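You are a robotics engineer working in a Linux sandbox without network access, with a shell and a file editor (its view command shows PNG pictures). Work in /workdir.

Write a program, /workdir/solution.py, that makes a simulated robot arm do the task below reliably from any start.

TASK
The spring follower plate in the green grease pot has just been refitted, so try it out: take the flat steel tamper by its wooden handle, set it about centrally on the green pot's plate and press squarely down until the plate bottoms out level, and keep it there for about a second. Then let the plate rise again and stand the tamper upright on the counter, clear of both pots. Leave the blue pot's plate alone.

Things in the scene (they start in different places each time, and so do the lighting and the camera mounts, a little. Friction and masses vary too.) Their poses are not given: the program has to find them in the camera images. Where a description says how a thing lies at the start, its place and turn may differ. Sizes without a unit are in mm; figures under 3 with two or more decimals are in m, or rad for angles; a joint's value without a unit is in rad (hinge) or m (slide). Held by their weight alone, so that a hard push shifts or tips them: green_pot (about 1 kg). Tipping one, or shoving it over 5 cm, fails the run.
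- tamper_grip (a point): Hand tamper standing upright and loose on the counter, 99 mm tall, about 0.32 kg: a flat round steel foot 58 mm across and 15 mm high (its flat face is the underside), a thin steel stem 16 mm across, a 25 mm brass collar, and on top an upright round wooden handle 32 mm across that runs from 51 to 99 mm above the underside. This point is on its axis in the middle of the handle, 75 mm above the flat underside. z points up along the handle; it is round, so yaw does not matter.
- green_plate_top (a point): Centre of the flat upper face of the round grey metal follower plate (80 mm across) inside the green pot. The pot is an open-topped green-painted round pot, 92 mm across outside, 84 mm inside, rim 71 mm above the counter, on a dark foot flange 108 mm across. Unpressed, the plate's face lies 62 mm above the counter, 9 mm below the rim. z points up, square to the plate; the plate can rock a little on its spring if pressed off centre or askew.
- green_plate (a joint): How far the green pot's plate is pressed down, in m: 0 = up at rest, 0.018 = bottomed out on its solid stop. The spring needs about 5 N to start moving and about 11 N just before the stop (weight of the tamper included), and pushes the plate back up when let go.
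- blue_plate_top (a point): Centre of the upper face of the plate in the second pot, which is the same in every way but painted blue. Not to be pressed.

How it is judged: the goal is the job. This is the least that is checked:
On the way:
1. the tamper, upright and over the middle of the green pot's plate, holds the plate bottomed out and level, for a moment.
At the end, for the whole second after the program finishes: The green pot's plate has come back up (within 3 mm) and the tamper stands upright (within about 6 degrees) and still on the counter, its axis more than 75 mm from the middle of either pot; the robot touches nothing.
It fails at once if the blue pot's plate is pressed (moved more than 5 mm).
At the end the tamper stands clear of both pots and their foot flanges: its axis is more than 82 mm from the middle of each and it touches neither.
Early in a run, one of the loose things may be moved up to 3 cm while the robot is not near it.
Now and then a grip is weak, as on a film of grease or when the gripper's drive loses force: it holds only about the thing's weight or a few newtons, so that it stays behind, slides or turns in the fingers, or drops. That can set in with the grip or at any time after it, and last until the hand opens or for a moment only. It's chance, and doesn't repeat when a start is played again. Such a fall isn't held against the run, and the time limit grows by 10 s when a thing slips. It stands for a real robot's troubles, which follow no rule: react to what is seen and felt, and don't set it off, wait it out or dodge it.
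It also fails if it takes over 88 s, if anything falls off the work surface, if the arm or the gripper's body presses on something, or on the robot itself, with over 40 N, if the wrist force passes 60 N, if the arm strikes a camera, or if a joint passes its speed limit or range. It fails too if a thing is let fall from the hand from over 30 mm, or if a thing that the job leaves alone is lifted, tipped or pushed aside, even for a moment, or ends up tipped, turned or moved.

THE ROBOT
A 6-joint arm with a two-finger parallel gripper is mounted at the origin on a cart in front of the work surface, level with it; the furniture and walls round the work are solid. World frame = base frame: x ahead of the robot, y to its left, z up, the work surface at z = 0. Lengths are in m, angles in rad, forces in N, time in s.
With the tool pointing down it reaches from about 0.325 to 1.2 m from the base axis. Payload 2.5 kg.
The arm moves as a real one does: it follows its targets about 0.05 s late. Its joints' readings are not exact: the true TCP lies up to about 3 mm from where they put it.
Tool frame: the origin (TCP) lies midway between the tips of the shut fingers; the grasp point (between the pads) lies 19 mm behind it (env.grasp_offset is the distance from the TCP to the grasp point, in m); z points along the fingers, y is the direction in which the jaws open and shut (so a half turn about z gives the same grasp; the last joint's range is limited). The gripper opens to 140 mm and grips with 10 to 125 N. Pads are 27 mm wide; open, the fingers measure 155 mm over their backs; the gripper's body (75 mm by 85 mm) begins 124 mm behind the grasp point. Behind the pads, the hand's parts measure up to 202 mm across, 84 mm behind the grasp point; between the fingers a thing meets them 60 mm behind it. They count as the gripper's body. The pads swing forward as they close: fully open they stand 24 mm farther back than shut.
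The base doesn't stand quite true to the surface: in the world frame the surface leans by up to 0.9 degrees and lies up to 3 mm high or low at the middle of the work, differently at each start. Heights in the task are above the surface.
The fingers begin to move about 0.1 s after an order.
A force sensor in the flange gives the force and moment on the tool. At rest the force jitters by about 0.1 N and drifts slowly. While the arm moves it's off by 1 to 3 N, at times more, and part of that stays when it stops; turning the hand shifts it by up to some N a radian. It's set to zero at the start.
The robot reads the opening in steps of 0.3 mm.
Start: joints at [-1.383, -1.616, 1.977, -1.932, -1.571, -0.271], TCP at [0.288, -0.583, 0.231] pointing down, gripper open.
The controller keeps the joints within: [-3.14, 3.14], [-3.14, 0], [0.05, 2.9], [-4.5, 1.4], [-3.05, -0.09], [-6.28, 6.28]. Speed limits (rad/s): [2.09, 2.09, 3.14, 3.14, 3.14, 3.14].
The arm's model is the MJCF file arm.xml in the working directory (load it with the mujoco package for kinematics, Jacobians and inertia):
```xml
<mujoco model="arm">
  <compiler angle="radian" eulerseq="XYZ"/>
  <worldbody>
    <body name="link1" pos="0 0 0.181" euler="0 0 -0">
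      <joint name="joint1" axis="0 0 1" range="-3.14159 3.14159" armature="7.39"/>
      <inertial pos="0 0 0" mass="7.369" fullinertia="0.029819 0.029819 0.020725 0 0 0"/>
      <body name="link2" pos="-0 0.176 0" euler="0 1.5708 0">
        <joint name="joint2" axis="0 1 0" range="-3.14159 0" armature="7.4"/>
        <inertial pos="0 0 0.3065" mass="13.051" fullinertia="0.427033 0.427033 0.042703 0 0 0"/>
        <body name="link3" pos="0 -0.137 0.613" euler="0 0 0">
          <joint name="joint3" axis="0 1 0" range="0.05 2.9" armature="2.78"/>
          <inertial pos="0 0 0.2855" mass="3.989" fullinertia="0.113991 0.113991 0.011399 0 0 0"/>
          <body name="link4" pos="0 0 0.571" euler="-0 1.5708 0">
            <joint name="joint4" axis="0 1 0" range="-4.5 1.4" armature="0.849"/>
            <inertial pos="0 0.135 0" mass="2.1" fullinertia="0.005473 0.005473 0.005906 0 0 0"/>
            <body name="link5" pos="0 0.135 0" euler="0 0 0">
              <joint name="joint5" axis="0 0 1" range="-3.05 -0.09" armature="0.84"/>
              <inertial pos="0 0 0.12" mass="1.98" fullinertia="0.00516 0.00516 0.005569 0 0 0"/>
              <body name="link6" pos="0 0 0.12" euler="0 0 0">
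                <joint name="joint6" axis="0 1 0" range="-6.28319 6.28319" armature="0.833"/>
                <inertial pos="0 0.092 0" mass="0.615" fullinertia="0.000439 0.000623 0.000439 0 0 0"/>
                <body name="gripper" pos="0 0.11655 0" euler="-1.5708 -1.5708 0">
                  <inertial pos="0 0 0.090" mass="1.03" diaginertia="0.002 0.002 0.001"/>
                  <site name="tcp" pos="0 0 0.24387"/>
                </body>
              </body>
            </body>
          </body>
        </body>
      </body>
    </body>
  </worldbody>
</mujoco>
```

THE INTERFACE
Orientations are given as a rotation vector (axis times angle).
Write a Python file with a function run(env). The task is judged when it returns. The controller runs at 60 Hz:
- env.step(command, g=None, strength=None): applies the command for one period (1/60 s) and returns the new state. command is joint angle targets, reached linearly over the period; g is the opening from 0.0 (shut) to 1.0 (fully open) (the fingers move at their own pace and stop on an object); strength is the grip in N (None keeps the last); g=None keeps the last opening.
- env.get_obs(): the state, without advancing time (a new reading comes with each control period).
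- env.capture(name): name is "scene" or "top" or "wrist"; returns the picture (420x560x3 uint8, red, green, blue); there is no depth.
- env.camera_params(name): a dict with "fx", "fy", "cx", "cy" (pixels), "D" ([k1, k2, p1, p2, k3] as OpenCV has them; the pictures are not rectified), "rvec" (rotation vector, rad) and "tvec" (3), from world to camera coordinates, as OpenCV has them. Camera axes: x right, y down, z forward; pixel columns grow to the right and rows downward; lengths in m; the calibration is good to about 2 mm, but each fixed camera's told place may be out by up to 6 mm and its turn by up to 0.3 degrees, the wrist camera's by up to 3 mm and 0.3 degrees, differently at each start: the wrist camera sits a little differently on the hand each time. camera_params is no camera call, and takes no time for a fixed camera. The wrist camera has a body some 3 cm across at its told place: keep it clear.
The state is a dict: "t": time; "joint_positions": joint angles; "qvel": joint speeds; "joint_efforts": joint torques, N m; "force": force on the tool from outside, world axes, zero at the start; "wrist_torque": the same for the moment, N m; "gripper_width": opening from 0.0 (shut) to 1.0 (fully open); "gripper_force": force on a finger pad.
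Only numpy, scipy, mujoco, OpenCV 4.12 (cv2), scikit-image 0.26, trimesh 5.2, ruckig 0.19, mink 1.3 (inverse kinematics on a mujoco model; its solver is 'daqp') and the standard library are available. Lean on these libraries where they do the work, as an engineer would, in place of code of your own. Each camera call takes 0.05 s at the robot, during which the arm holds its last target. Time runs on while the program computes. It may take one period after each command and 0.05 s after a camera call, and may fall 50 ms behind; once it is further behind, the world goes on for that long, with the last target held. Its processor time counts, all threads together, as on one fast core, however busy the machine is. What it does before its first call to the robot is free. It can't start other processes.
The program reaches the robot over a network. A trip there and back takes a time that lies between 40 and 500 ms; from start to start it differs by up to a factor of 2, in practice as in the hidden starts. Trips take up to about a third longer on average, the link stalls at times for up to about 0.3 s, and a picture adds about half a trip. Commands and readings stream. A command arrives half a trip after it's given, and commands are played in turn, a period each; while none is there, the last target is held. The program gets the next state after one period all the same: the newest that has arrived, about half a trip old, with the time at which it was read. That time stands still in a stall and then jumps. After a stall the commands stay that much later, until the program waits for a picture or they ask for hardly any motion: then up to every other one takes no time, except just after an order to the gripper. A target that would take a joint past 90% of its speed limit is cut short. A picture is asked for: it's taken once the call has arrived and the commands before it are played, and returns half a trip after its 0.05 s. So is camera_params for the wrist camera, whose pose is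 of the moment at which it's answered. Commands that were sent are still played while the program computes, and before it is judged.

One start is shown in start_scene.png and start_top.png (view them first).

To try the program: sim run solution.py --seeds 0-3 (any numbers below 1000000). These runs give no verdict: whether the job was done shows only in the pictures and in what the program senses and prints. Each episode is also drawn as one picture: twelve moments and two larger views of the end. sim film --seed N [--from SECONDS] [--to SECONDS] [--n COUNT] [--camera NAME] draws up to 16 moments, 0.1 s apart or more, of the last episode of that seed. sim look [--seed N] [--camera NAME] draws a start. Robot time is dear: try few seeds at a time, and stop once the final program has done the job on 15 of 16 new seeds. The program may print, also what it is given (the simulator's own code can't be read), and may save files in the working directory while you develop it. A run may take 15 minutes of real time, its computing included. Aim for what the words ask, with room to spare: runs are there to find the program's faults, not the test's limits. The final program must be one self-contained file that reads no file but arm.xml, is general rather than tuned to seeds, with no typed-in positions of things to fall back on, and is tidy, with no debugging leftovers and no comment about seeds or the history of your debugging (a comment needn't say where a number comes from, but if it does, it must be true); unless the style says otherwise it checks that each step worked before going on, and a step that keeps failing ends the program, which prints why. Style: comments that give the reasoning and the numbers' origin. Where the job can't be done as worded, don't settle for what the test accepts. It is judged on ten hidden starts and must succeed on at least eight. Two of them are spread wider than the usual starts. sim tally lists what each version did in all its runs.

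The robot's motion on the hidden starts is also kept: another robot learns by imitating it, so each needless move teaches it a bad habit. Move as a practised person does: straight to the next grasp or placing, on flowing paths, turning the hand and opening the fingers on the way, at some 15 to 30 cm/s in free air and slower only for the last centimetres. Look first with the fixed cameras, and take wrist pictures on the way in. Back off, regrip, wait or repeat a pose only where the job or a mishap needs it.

View /workdir/start_scene.png

View /workdir/start_top.png

```bash
cd /workdir; ls -la; cat arm.xml | head -5; sim --help; sim run --help; sim look --help; sim film --help; nproc
```

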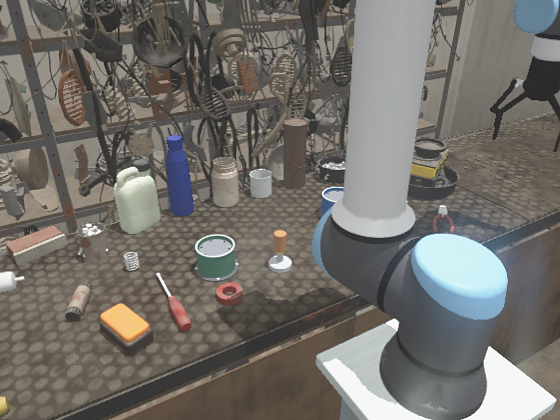

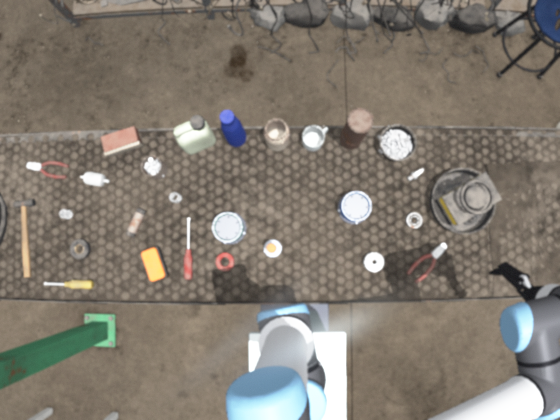

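```text
total 736
drwxr-xr-x  3 agent agent   4096 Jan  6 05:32 .
drwxr-xr-x 23 root  root    4096 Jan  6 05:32 ..
-rw-r--r--  1 agent agent   1916 Jan  1  1970 arm.xml
drwxr-xr-x  2 agent agent   4096 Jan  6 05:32 pics
-rw-r--r--  1 agent agent 391931 Jan  1  1970 start_scene.png
-rw-r--r--  1 agent agent 341430 Jan  1  1970 start_top.png
<mujoco model="arm">
  <compiler angle="radian" eulerseq="XYZ"/>
  <worldbody>
    <body name="link1" pos="0 0 0.181" euler="0 0 -0">
      <joint name="joint1" axis="0 0 1" range="-3.14159 3.14159" armature="7.39"/>
usage: sim [-h] {run,look,film,tally} ...

positional arguments:
  {run,look,film,tally}

options:
  -h, --help            show this help message and exit
usage: sim run [-h] [--seeds SEEDS] [--film] program

positional arguments:
  program

options:
  -h, --help     show this help message and exit
  --seeds SEEDS
  --film
usage: sim look [-h] [--seed SEED] [--camera CAMERA]

options:
  -h, --help       show this help message and exit
  --seed SEED
  --camera CAMERA
usage: sim film [-h] [--seed SEED] [--from START] [--to STOP] [--n N]
                [--camera CAMERA]

options:
  -h, --help       show this help message and exit
  --seed SEED
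  --from START
  --to STOP
  --n N
  --camera CAMERA
4
```

```bash
cd /workdir; ls pics; for s in 1 2 3 4 5 6 7 8; do sim look --seed $s; done; sim look --seed 1 --camera wrist; ls pics; sim tally
```

```text
picture: /workdir/pics/look_1.png
picture: /workdir/pics/look_2.png
picture: /workdir/pics/look_3.png
picture: /workdir/pics/look_4.png
picture: /workdir/pics/look_5.png
picture: /workdir/pics/look_6.png
picture: /workdir/pics/look_7.png
picture: /workdir/pics/look_8.png
picture: /workdir/pics/look_9.png
look_1.png
look_2.png
look_3.png
look_4.png
look_5.png
look_6.png
look_7.png
look_8.png
look_9.png
no runs yet
```

```bash
cd /workdir; python -c "
import cv2,numpy as np
ims=[cv2.imread(f'pics/look_{i}.png') for i in range(1,10)]
print([i.shape for i in ims])
"
```

View /workdir/pics/look_1.png

View /workdir/pics/look_9.png

```text
[(420, 560, 3), (420, 560, 3), (420, 560, 3), (420, 560, 3), (420, 560, 3), (420, 560, 3), (420, 560, 3), (420, 560, 3), (420, 560, 3)]
```

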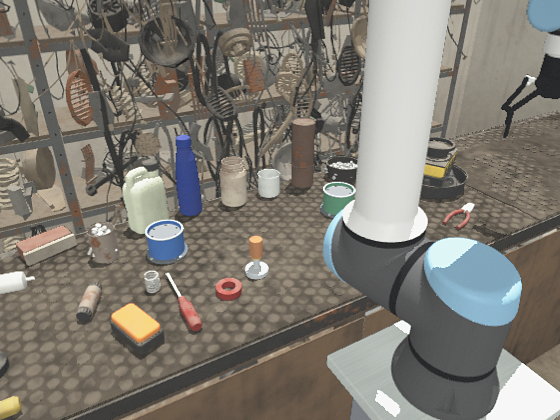

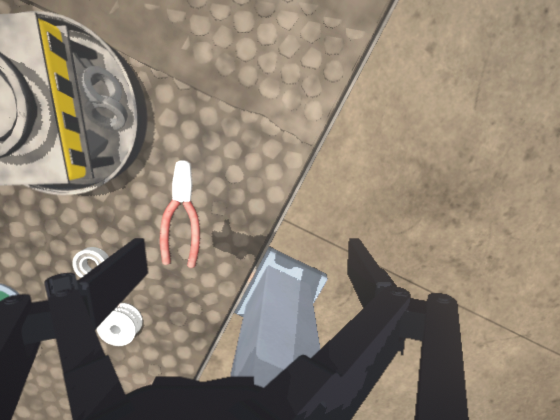

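```bash
cd /workdir; for s in 1 2 3 4 5 6 7 8; do sim look --seed $s --camera top; done; python -c "
import cv2,numpy as np
ims=[cv2.resize(cv2.imread(f'pics/look_{i}.png')[110:350,80:480],None,fx=1.25,fy=1.25) for i in range(1,9)]
cv2.imwrite('/tmp/a.png',np.vstack([np.hstack(ims[i:i+2]) for i in range(0,8,2)]))
ims=[cv2.resize(cv2.imread(f'pics/look_{i}.png')[110:320,140:460],None,fx=2,fy=2,interpolation=cv2.INTER_CUBIC) for i in range(10,18)]
cv2.imwrite('/tmp/b.png',np.vstack([np.hstack(ims[i:i+2]) for i in range(0,8,2)]))
"
```

View /tmp/a.png

View /tmp/b.png

```text
picture: /workdir/pics/look_10.png
picture: /workdir/pics/look_11.png
picture: /workdir/pics/look_12.png
picture: /workdir/pics/look_13.png
picture: /workdir/pics/look_14.png
picture: /workdir/pics/look_15.png
picture: /workdir/pics/look_16.png
picture: /workdir/pics/look_17.png
```

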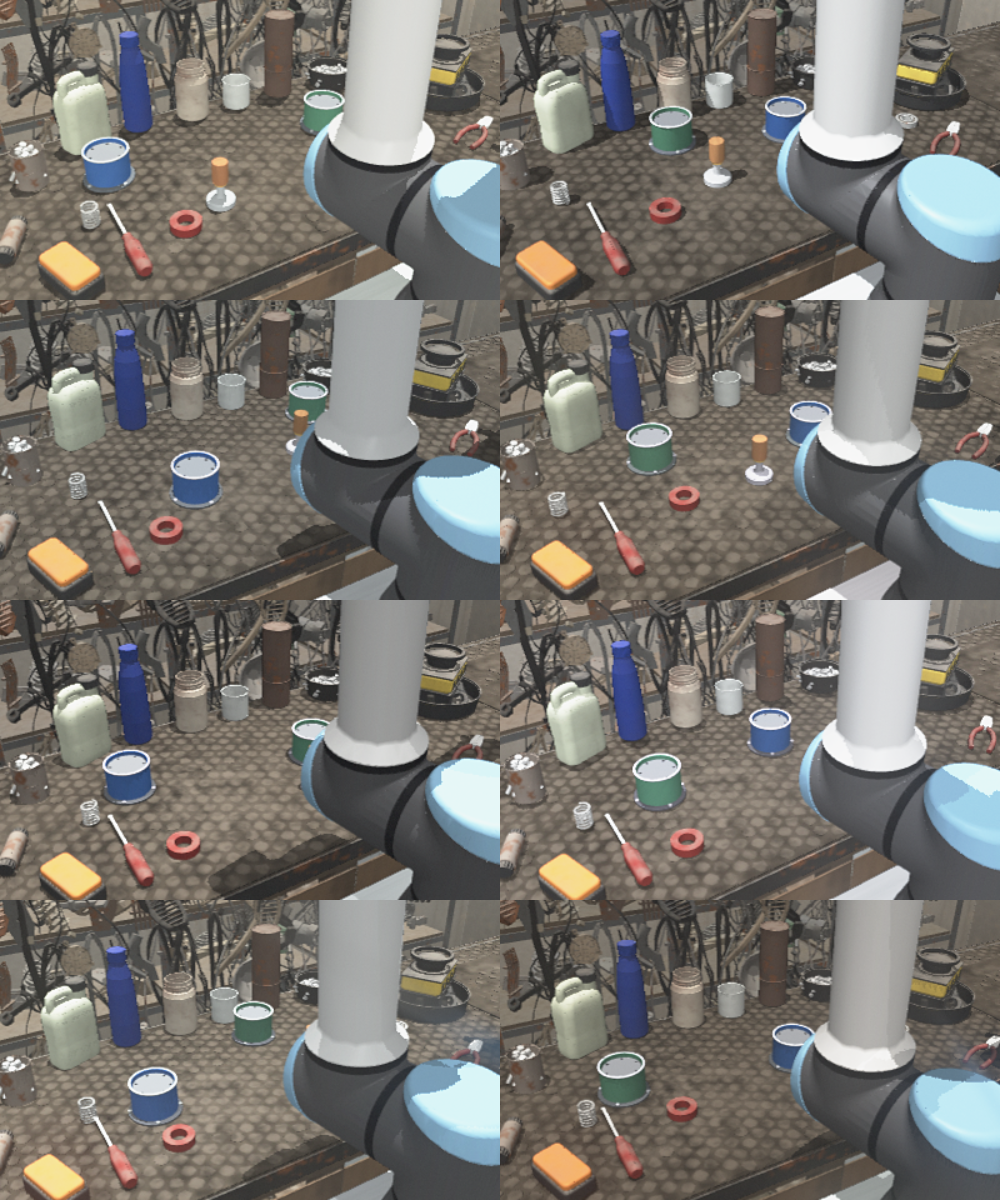

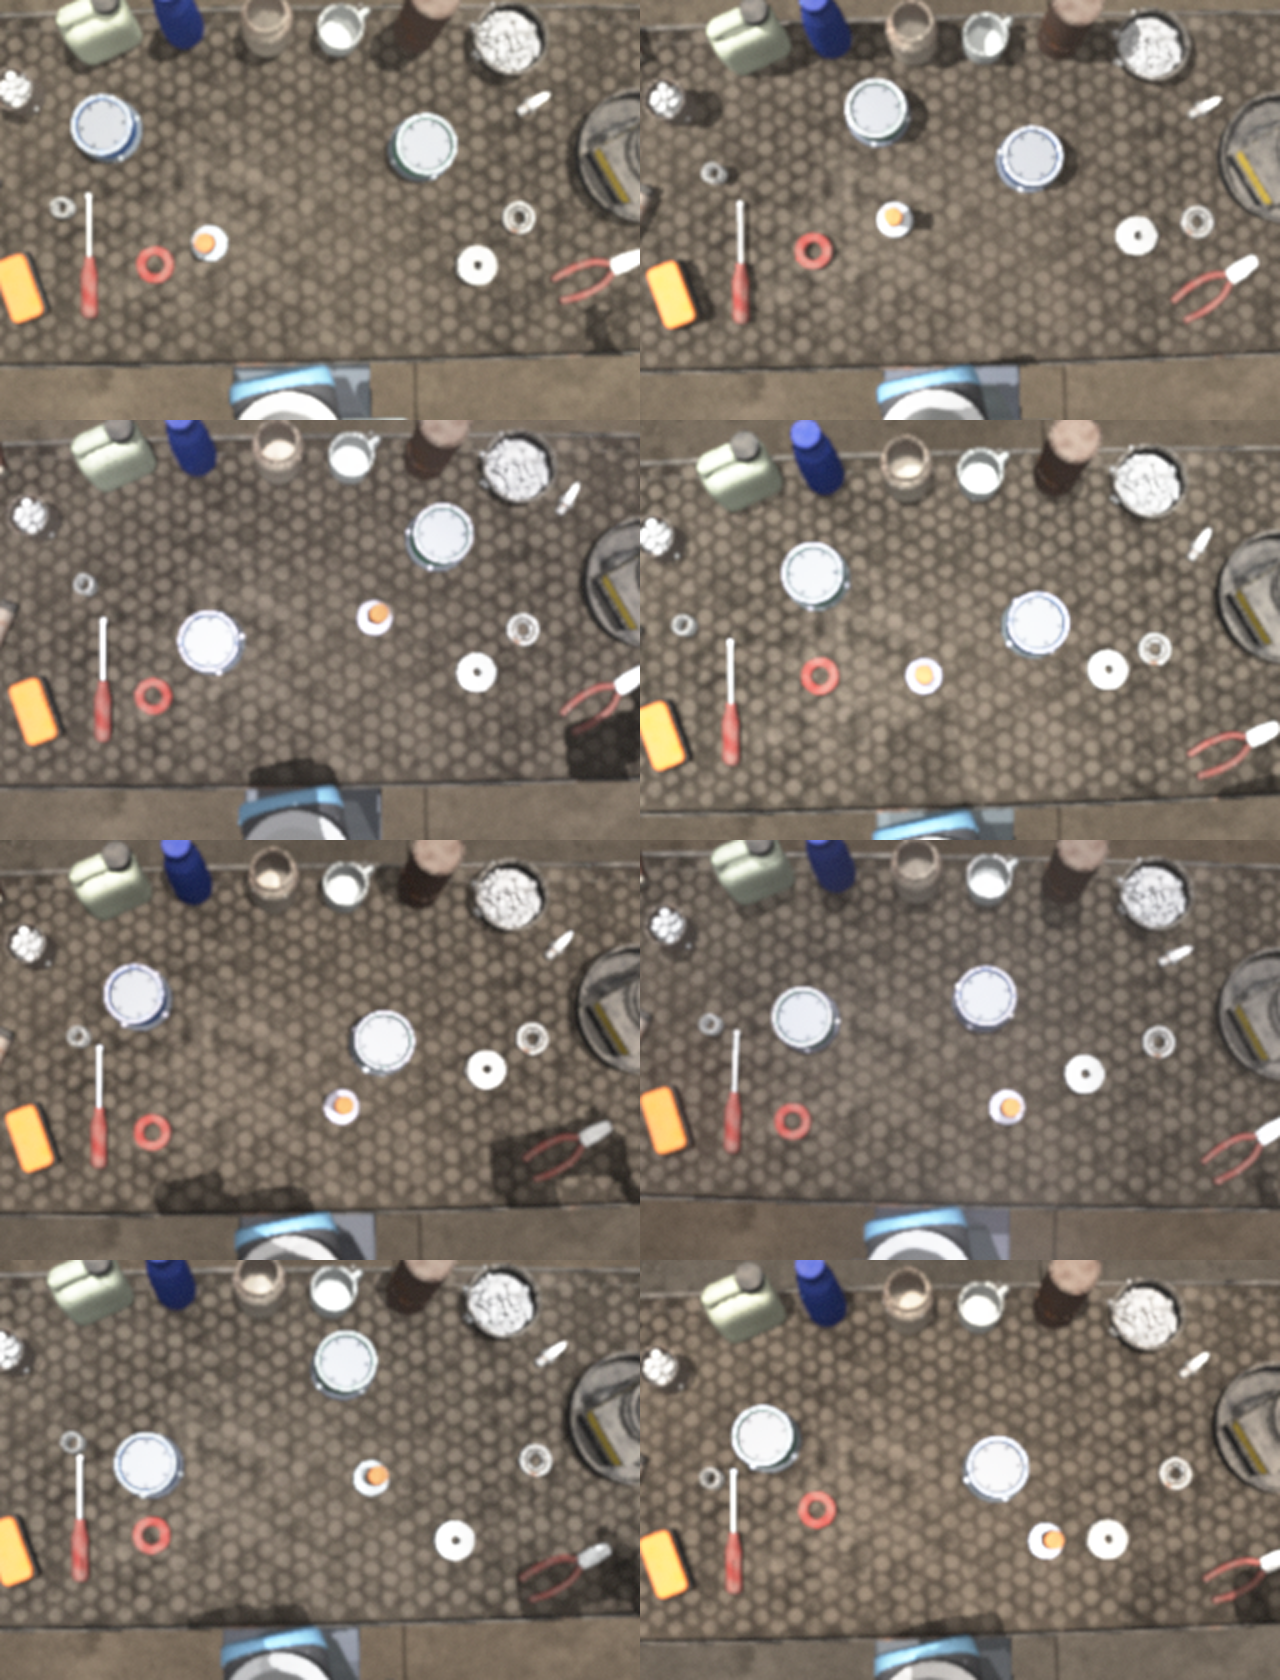

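```bash
cd /workdir; mkdir -p dev data; cat > dev/dump.py <<'E'
import numpy as np, pickle, time, os
def run(env):
    d={}
    o=env.get_obs(); print(o, env.grasp_offset)
    for n in ("top","scene","wrist"):
        d[n]=(env.capture(n),env.camera_params(n)); print(n, env.get_obs()['t'], d[n][1])
    d['obs']=o
    k=len(os.listdir('data'))
    pickle.dump(d,open(f'data/start_{time.time_ns()}.pkl','wb'))
    q=o['joint_positions']
    ts=[]
    for i in range(30):
        ts.append(env.step(q)['t'])
    print(np.round(ts,3))
E
time sim run dev/dump.py --seeds 0-1; ls data pics
```

```text
seed 0: ran (3.45 s)
  peaks (forces smoothed over 0.04 s; joint_speed as a share of its limit): {'wrist_N': 0.03, 'joint_speed': 0.0}
  printed:
    {'t': 0.0, 'joint_positions': array([-1.383021  , -1.61631138,  1.97744007, -1.93189233, -1.57080004,
           -0.2710543 ]), 'qvel': array([ 0.00118855, -0.00071221, -0.00277277,  0.000539  , -0.00274062,
            0.00011554]), 'joint_efforts': array([-2.99235651e-01, -3.95681449e+01, -4.48095663e+01, -4.30871099e+00,
           -9.98802853e-03,  1.06766405e-02]), 'force': array([0., 0., 0.]), 'wrist_torque': array([-7.11302558e-05, -1.00082542e-03,  6.05409707e-04]), 'gripper_force': 0.0, 'gripper_width': 0.9989642857142856} 0.0188
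    top 0.3 {'fx': 425.7944404626273, 'fy': 425.7944404626273, 'cx': 286.73910778529364, 'cy': 207.61083183576434, 'D': array([-0.12443493,  0.        ,  0.        ,  0.        ,  0.        ]), 'rvec': array([ 2.17265372, -2.16753275,  0.09474783]), 'tvec': array([0.04374249, 0.55388315, 1.37054308])}
    scene 0.7333 {'fx': 450.7082561696333, 'fy': 450.7082561696333, 'cx': 276.9264912734639, 'cy': 206.4045892649788, 'D': array([-0.00797505,  0.        ,  0.        ,  0.        ,  0.        ]), 'rvec': array([ 1.1356772 , -2.06626509,  1.15607475]), 'tvec': array([0.28012711, 0.3003566 , 0.84653631])}
    wrist 1.3917 {'fx': 308.11364930757827, 'fy': 308.11364930757827, 'cx': 281.72169722144116, 'cy': 208.68098577098007, 'D': array([-0.01221984,  0.        ,  0.        ,  0.        ,  0.        ]), 'rvec': array([-0.69429246,  2.98103772,  0.38023639]), 'tvec': array([-0.02157313,  0.59656116,  0.62450224])}
    [1.408 1.425 1.442 1.467 1.475 1.492 1.508 1.525 1.542 1.558 1.575 1.592
     1.6   1.617 1.65  1.667 1.675 1.692 1.717 1.733 1.75  1.767 1.775 1.792
     1.808 1.825 1.842 1.85  1.867 1.892]
seed 1: ran (3.53 s)
  peaks (forces smoothed over 0.04 s; joint_speed as a share of its limit): {'wrist_N': 0.05, 'joint_speed': 0.0}
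  printed:
    {'t': 0.0, 'joint_positions': array([-1.3829957 , -1.61628825,  1.97740456, -1.9319172 , -1.57079296,
           -0.27098736]), 'qvel': array([-0.00033942,  0.00031767, -0.00119853,  0.0001384 ,  0.00171651,
            0.00128756]), 'joint_efforts': array([ 4.83640436e-01, -4.01330970e+01, -4.46768677e+01, -4.28860231e+00,
            5.17106773e-02,  2.48355964e-02]), 'force': array([0., 0., 0.]), 'wrist_torque': array([0.01160014, 0.00773298, 0.00437106]), 'gripper_force': 0.0, 'gripper_width': 0.9989642857142856} 0.0188
    top 0.3083 {'fx': 425.7944404626273, 'fy': 425.7944404626273, 'cx': 286.73910778529364, 'cy': 207.61083183576434, 'D': array([-0.12443493,  0.        ,  0.        ,  0.        ,  0.        ]), 'rvec': array([ 2.17472496, -2.21649074,  0.07039622]), 'tvec': array([0.03736016, 0.51893601, 1.38341621])}
    scene 0.725 {'fx': 450.7082561696333, 'fy': 450.7082561696333, 'cx': 276.9264912734639, 'cy': 206.4045892649788, 'D': array([-0.00797505,  0.        ,  0.        ,  0.        ,  0.        ]), 'rvec': array([ 1.19769819, -2.04195882,  1.16304113]), 'tvec': array([0.31141127, 0.32003188, 0.83877434])}
    wrist 1.4667 {'fx': 308.11364930757827, 'fy': 308.11364930757827, 'cx': 281.72169722144116, 'cy': 208.68098577098007, 'D': array([-0.01221984,  0.        ,  0.        ,  0.        ,  0.        ]), 'rvec': array([-0.6942921 ,  2.98103771,  0.38023639]), 'tvec': array([-0.02157224,  0.59656122,  0.62450235])}
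    [1.475 1.492 1.517 1.533 1.542 1.558 1.575 1.592 1.608 1.633 1.65  1.667
     1.683 1.7   1.717 1.733 1.75  1.767 1.775 1.792 1.808 1.825 1.85  1.858
     1.875 1.9   1.917 1.933 1.95  1.967]
seed 0 drawn, picture: /workdir/pics/film_2_0.png
seed 1 drawn, picture: /workdir/pics/film_2_1.png
2 run
data:
start_1799213650201805889.pkl
start_1799213651635826487.pkl

pics:
film_2_0.png
film_2_1.png
look_1.png
look_10.png
look_11.png
look_12.png
look_13.png
look_14.png
look_15.png
look_16.png
look_17.png
look_2.png
look_3.png
look_4.png
look_5.png
look_6.png
look_7.png
look_8.png
look_9.png

real	0m20.382s
user	0m0.041s
sys	0m0.000s
```

```bash
cd /workdir; cat > /tmp/a.py <<'E'
import pickle,glob,numpy as np,mujoco
from scipy.spatial.transform import Rotation as R
np.set_printoptions(precision=4,suppress=True)
m=mujoco.MjModel.from_xml_path('arm.xml');D=mujoco.MjData(m)
for f in sorted(glob.glob('data/start*')):
    d=pickle.load(open(f,'rb'))
    D.qpos[:]=d['obs']['joint_positions'];mujoco.mj_kinematics(m,D)
    p=D.site_xpos[0];Rt=D.site_xmat[0].reshape(3,3);print(p,Rt)
    for n in('top','scene','wrist'):
        c=d[n][1];Rc=R.from_rotvec(c['rvec']).as_matrix();C=-Rc.T@c['tvec'];print(n,C,Rc[2])
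    print(Rt.T@(C-p),Rt.T@Rc.T)
E
python /tmp/a.py
```

View /workdir/pics/film_2_0.png

```text
[ 0.2879 -0.5828  0.2312] [[ 0.4429 -0.8966 -0.    ]
 [-0.8966 -0.4429  0.    ]
 [-0.     -0.     -1.    ]]
top [0.4397 0.0379 1.4106] [ 0.0571 -0.0074 -0.9983]
scene [-0.3335  0.5452  0.7032] [ 0.7495 -0.421  -0.5109]
wrist [ 0.305  -0.6682  0.4548] [-0.1108  0.2252 -0.968 ]
[ 0.0842  0.0225 -0.2236] [[-0.0012 -0.968  -0.251 ]
 [ 1.     -0.0011 -0.0004]
 [ 0.0002 -0.251   0.968 ]]
[ 0.2878 -0.5828  0.2312] [[ 0.4429 -0.8966 -0.    ]
 [-0.8966 -0.4429  0.    ]
 [-0.     -0.     -1.    ]]
top [0.4228 0.0356 1.4167] [ 0.0938  0.0068 -0.9956]
scene [-0.3582  0.5205  0.6972] [ 0.744  -0.4345 -0.5076]
wrist [ 0.305  -0.6682  0.4548] [-0.1108  0.2252 -0.968 ]
[ 0.0842  0.0225 -0.2236] [[-0.0012 -0.968  -0.2509]
 [ 1.     -0.0011 -0.0005]
 [ 0.0002 -0.2509  0.968 ]]
```

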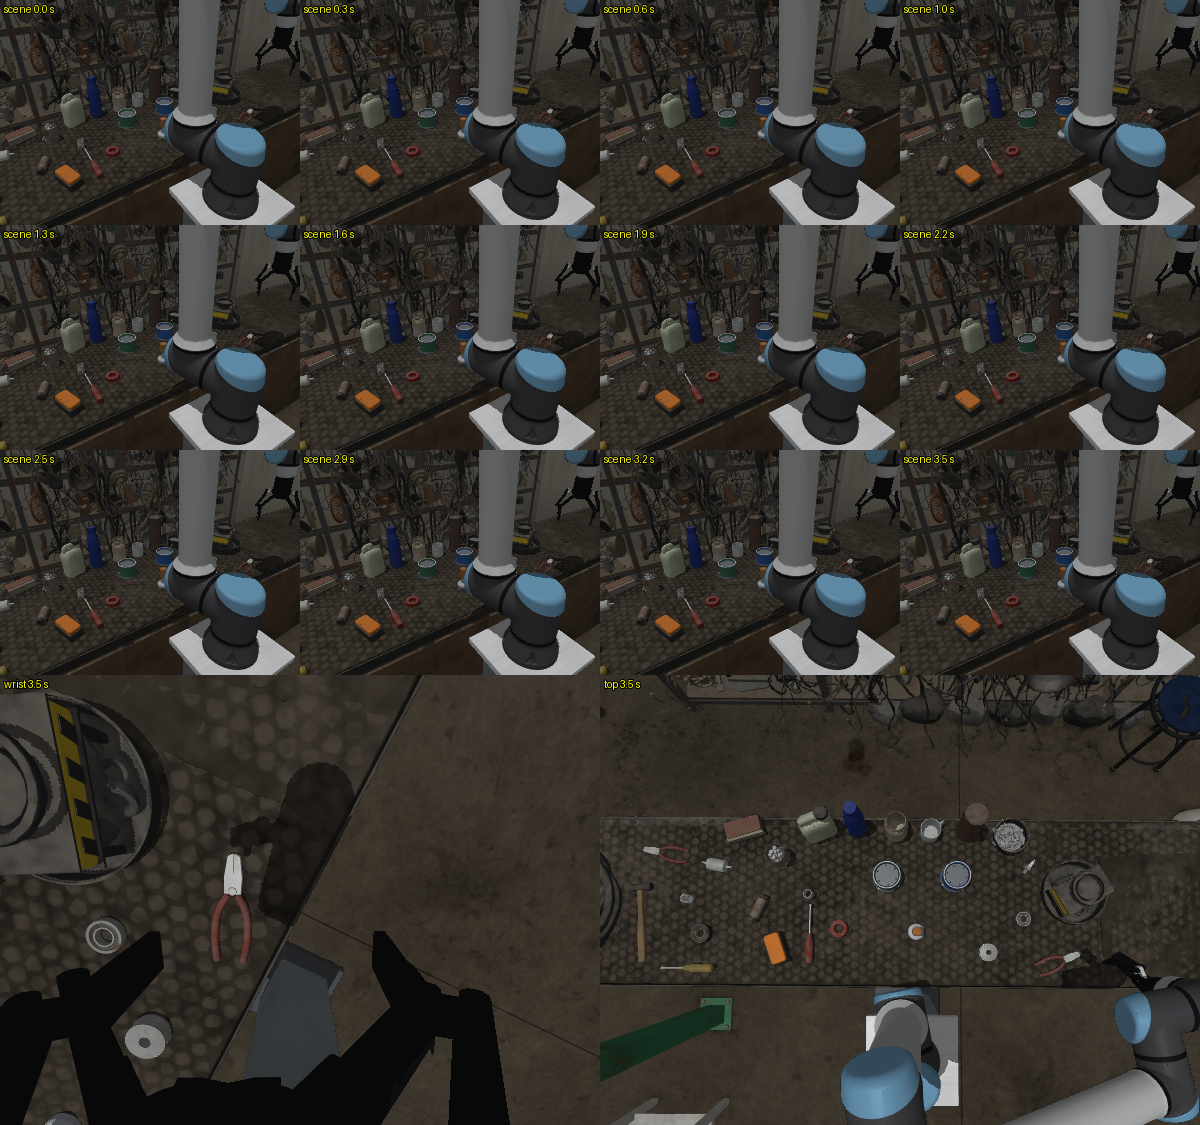

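```bash
cd /workdir; cat > /tmp/a.py <<'E'
import pickle,glob,numpy as np,cv2
ims=[]
for f in sorted(glob.glob('data/start*')):
    d=pickle.load(open(f,'rb'))
    ims.append(cv2.resize(d['top'][0][150:290,190:400,::-1],None,fx=5,fy=5,interpolation=cv2.INTER_NEAREST))
    print(np.abs(d['scene'][0][...,::-1].astype(int)-cv2.imread('pics/look_1.png')).mean())
cv2.imwrite('/tmp/a.png',np.vstack(ims))
for i in range(10,18):
    im=cv2.imread(f'pics/look_{i}.png');h=cv2.cvtColor(im,cv2.COLOR_BGR2HSV)
    m=cv2.inRange(h,(5,80,150),(25,255,255));n,l,s,c=cv2.connectedComponentsWithStats(m)
    print(i,[(s[k,4],c[k].round().tolist(),np.median(h[l==k],0).tolist()) for k in range(1,n) if s[k,4]>25])
E
python /tmp/a.py
```

View /tmp/a.png

```text
1.1124333900226757
40.41858985260771
10 [(np.int32(519), [112.0, 126.0], [9.0, 85.0, 215.0]), (np.int32(47), [42.0, 152.0], [5.0, 92.0, 176.0]), (np.int32(454), [18.0, 236.0], [16.0, 87.0, 217.0]), (np.int32(68), [242.0, 231.0], [18.0, 113.0, 253.0]), (np.int32(620), [149.0, 254.0], [22.0, 127.0, 255.0]), (np.int32(38), [223.0, 244.0], [5.0, 97.5, 219.0]), (np.int32(60), [426.0, 244.0], [5.5, 92.0, 180.0]), (np.int32(62), [437.0, 254.0], [5.0, 92.0, 186.0]), (np.int32(36), [183.0, 264.0], [6.0, 88.5, 187.5]), (np.int32(236), [74.0, 275.0], [23.0, 98.0, 225.0])]
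11 [(np.int32(182), [126.0, 129.0], [8.0, 83.0, 220.0]), (np.int32(117), [109.0, 138.0], [8.0, 83.0, 220.0]), (np.int32(39), [51.0, 159.0], [5.0, 90.0, 172.0]), (np.int32(129), [446.0, 198.0], [23.0, 133.0, 196.0]), (np.int32(356), [27.0, 240.0], [16.0, 84.0, 221.0]), (np.int32(52), [267.0, 218.0], [21.0, 107.0, 254.0]), (np.int32(27), [221.0, 240.0], [6.0, 88.0, 192.0]), (np.int32(393), [155.0, 258.0], [23.0, 119.0, 255.0]), (np.int32(38), [428.0, 260.0], [5.0, 89.0, 182.5]), (np.int32(36), [188.0, 267.0], [5.0, 88.0, 186.0]), (np.int32(212), [81.0, 279.0], [22.0, 95.5, 224.5])]
12 [(np.int32(79), [126.0, 126.0], [7.0, 81.0, 201.0]), (np.int32(69), [27.0, 208.0], [15.0, 82.0, 204.0]), (np.int32(63), [329.0, 206.0], [16.0, 117.0, 245.0]), (np.int32(211), [29.0, 250.0], [15.0, 84.0, 210.0]), (np.int32(582), [156.0, 255.0], [21.0, 127.0, 255.0]), (np.int32(214), [83.0, 276.0], [22.0, 95.0, 214.5])]
13 [(np.int32(27), [129.0, 136.0], [8.0, 81.0, 207.0]), (np.int32(66), [116.0, 135.0], [8.0, 82.5, 226.0]), (np.int32(33), [103.0, 149.0], [8.0, 82.0, 226.0]), (np.int32(355), [19.0, 251.0], [16.0, 86.0, 201.0]), (np.int32(27), [233.0, 239.0], [5.0, 87.0, 227.0]), (np.int32(48), [282.0, 237.0], [23.0, 87.5, 255.0]), (np.int32(371), [149.0, 268.0], [21.0, 123.0, 255.0]), (np.int32(185), [73.0, 289.0], [23.0, 94.0, 228.0])]
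14 [(np.int32(500), [120.0, 135.0], [8.0, 85.0, 211.0]), (np.int32(90), [25.0, 216.0], [15.0, 82.0, 174.5]), (np.int32(207), [27.0, 254.0], [15.0, 85.0, 186.0]), (np.int32(59), [311.0, 242.0], [17.0, 122.0, 250.0]), (np.int32(579), [154.0, 259.0], [22.0, 131.0, 255.0]), (np.int32(214), [80.0, 280.0], [21.0, 102.5, 220.0])]
15 [(np.int32(108), [127.0, 120.0], [7.0, 82.0, 196.0]), (np.int32(39), [111.0, 132.0], [7.0, 81.0, 194.0]), (np.int32(351), [25.0, 227.0], [15.0, 89.0, 174.0]), (np.int32(567), [151.0, 250.0], [20.0, 135.0, 255.0]), (np.int32(56), [325.0, 243.0], [19.0, 105.0, 252.0]), (np.int32(199), [77.0, 268.0], [22.0, 98.0, 208.0])]
16 [(np.int32(165), [114.0, 122.0], [8.0, 83.0, 212.0]), (np.int32(112), [97.0, 132.0], [8.0, 82.0, 211.0]), (np.int32(397), [11.0, 237.0], [15.0, 88.0, 198.0]), (np.int32(75), [328.0, 217.0], [15.0, 120.0, 245.0]), (np.int32(608), [144.0, 255.0], [23.0, 125.0, 255.0]), (np.int32(221), [67.0, 277.0], [22.0, 97.0, 222.0])]
17 [(np.int32(543), [115.0, 136.0], [9.0, 87.0, 221.0]), (np.int32(43), [20.0, 214.0], [16.0, 82.0, 186.0]), (np.int32(91), [228.0, 232.0], [5.0, 97.0, 210.0]), (np.int32(166), [22.0, 259.0], [16.0, 83.0, 198.0]), (np.int32(591), [151.0, 262.0], [24.0, 122.0, 255.0]), (np.int32(80), [347.0, 250.0], [18.0, 114.0, 254.0]), (np.int32(40), [185.0, 272.0], [5.0, 93.0, 190.0]), (np.int32(240), [76.0, 284.0], [22.0, 101.5, 226.5])]
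```

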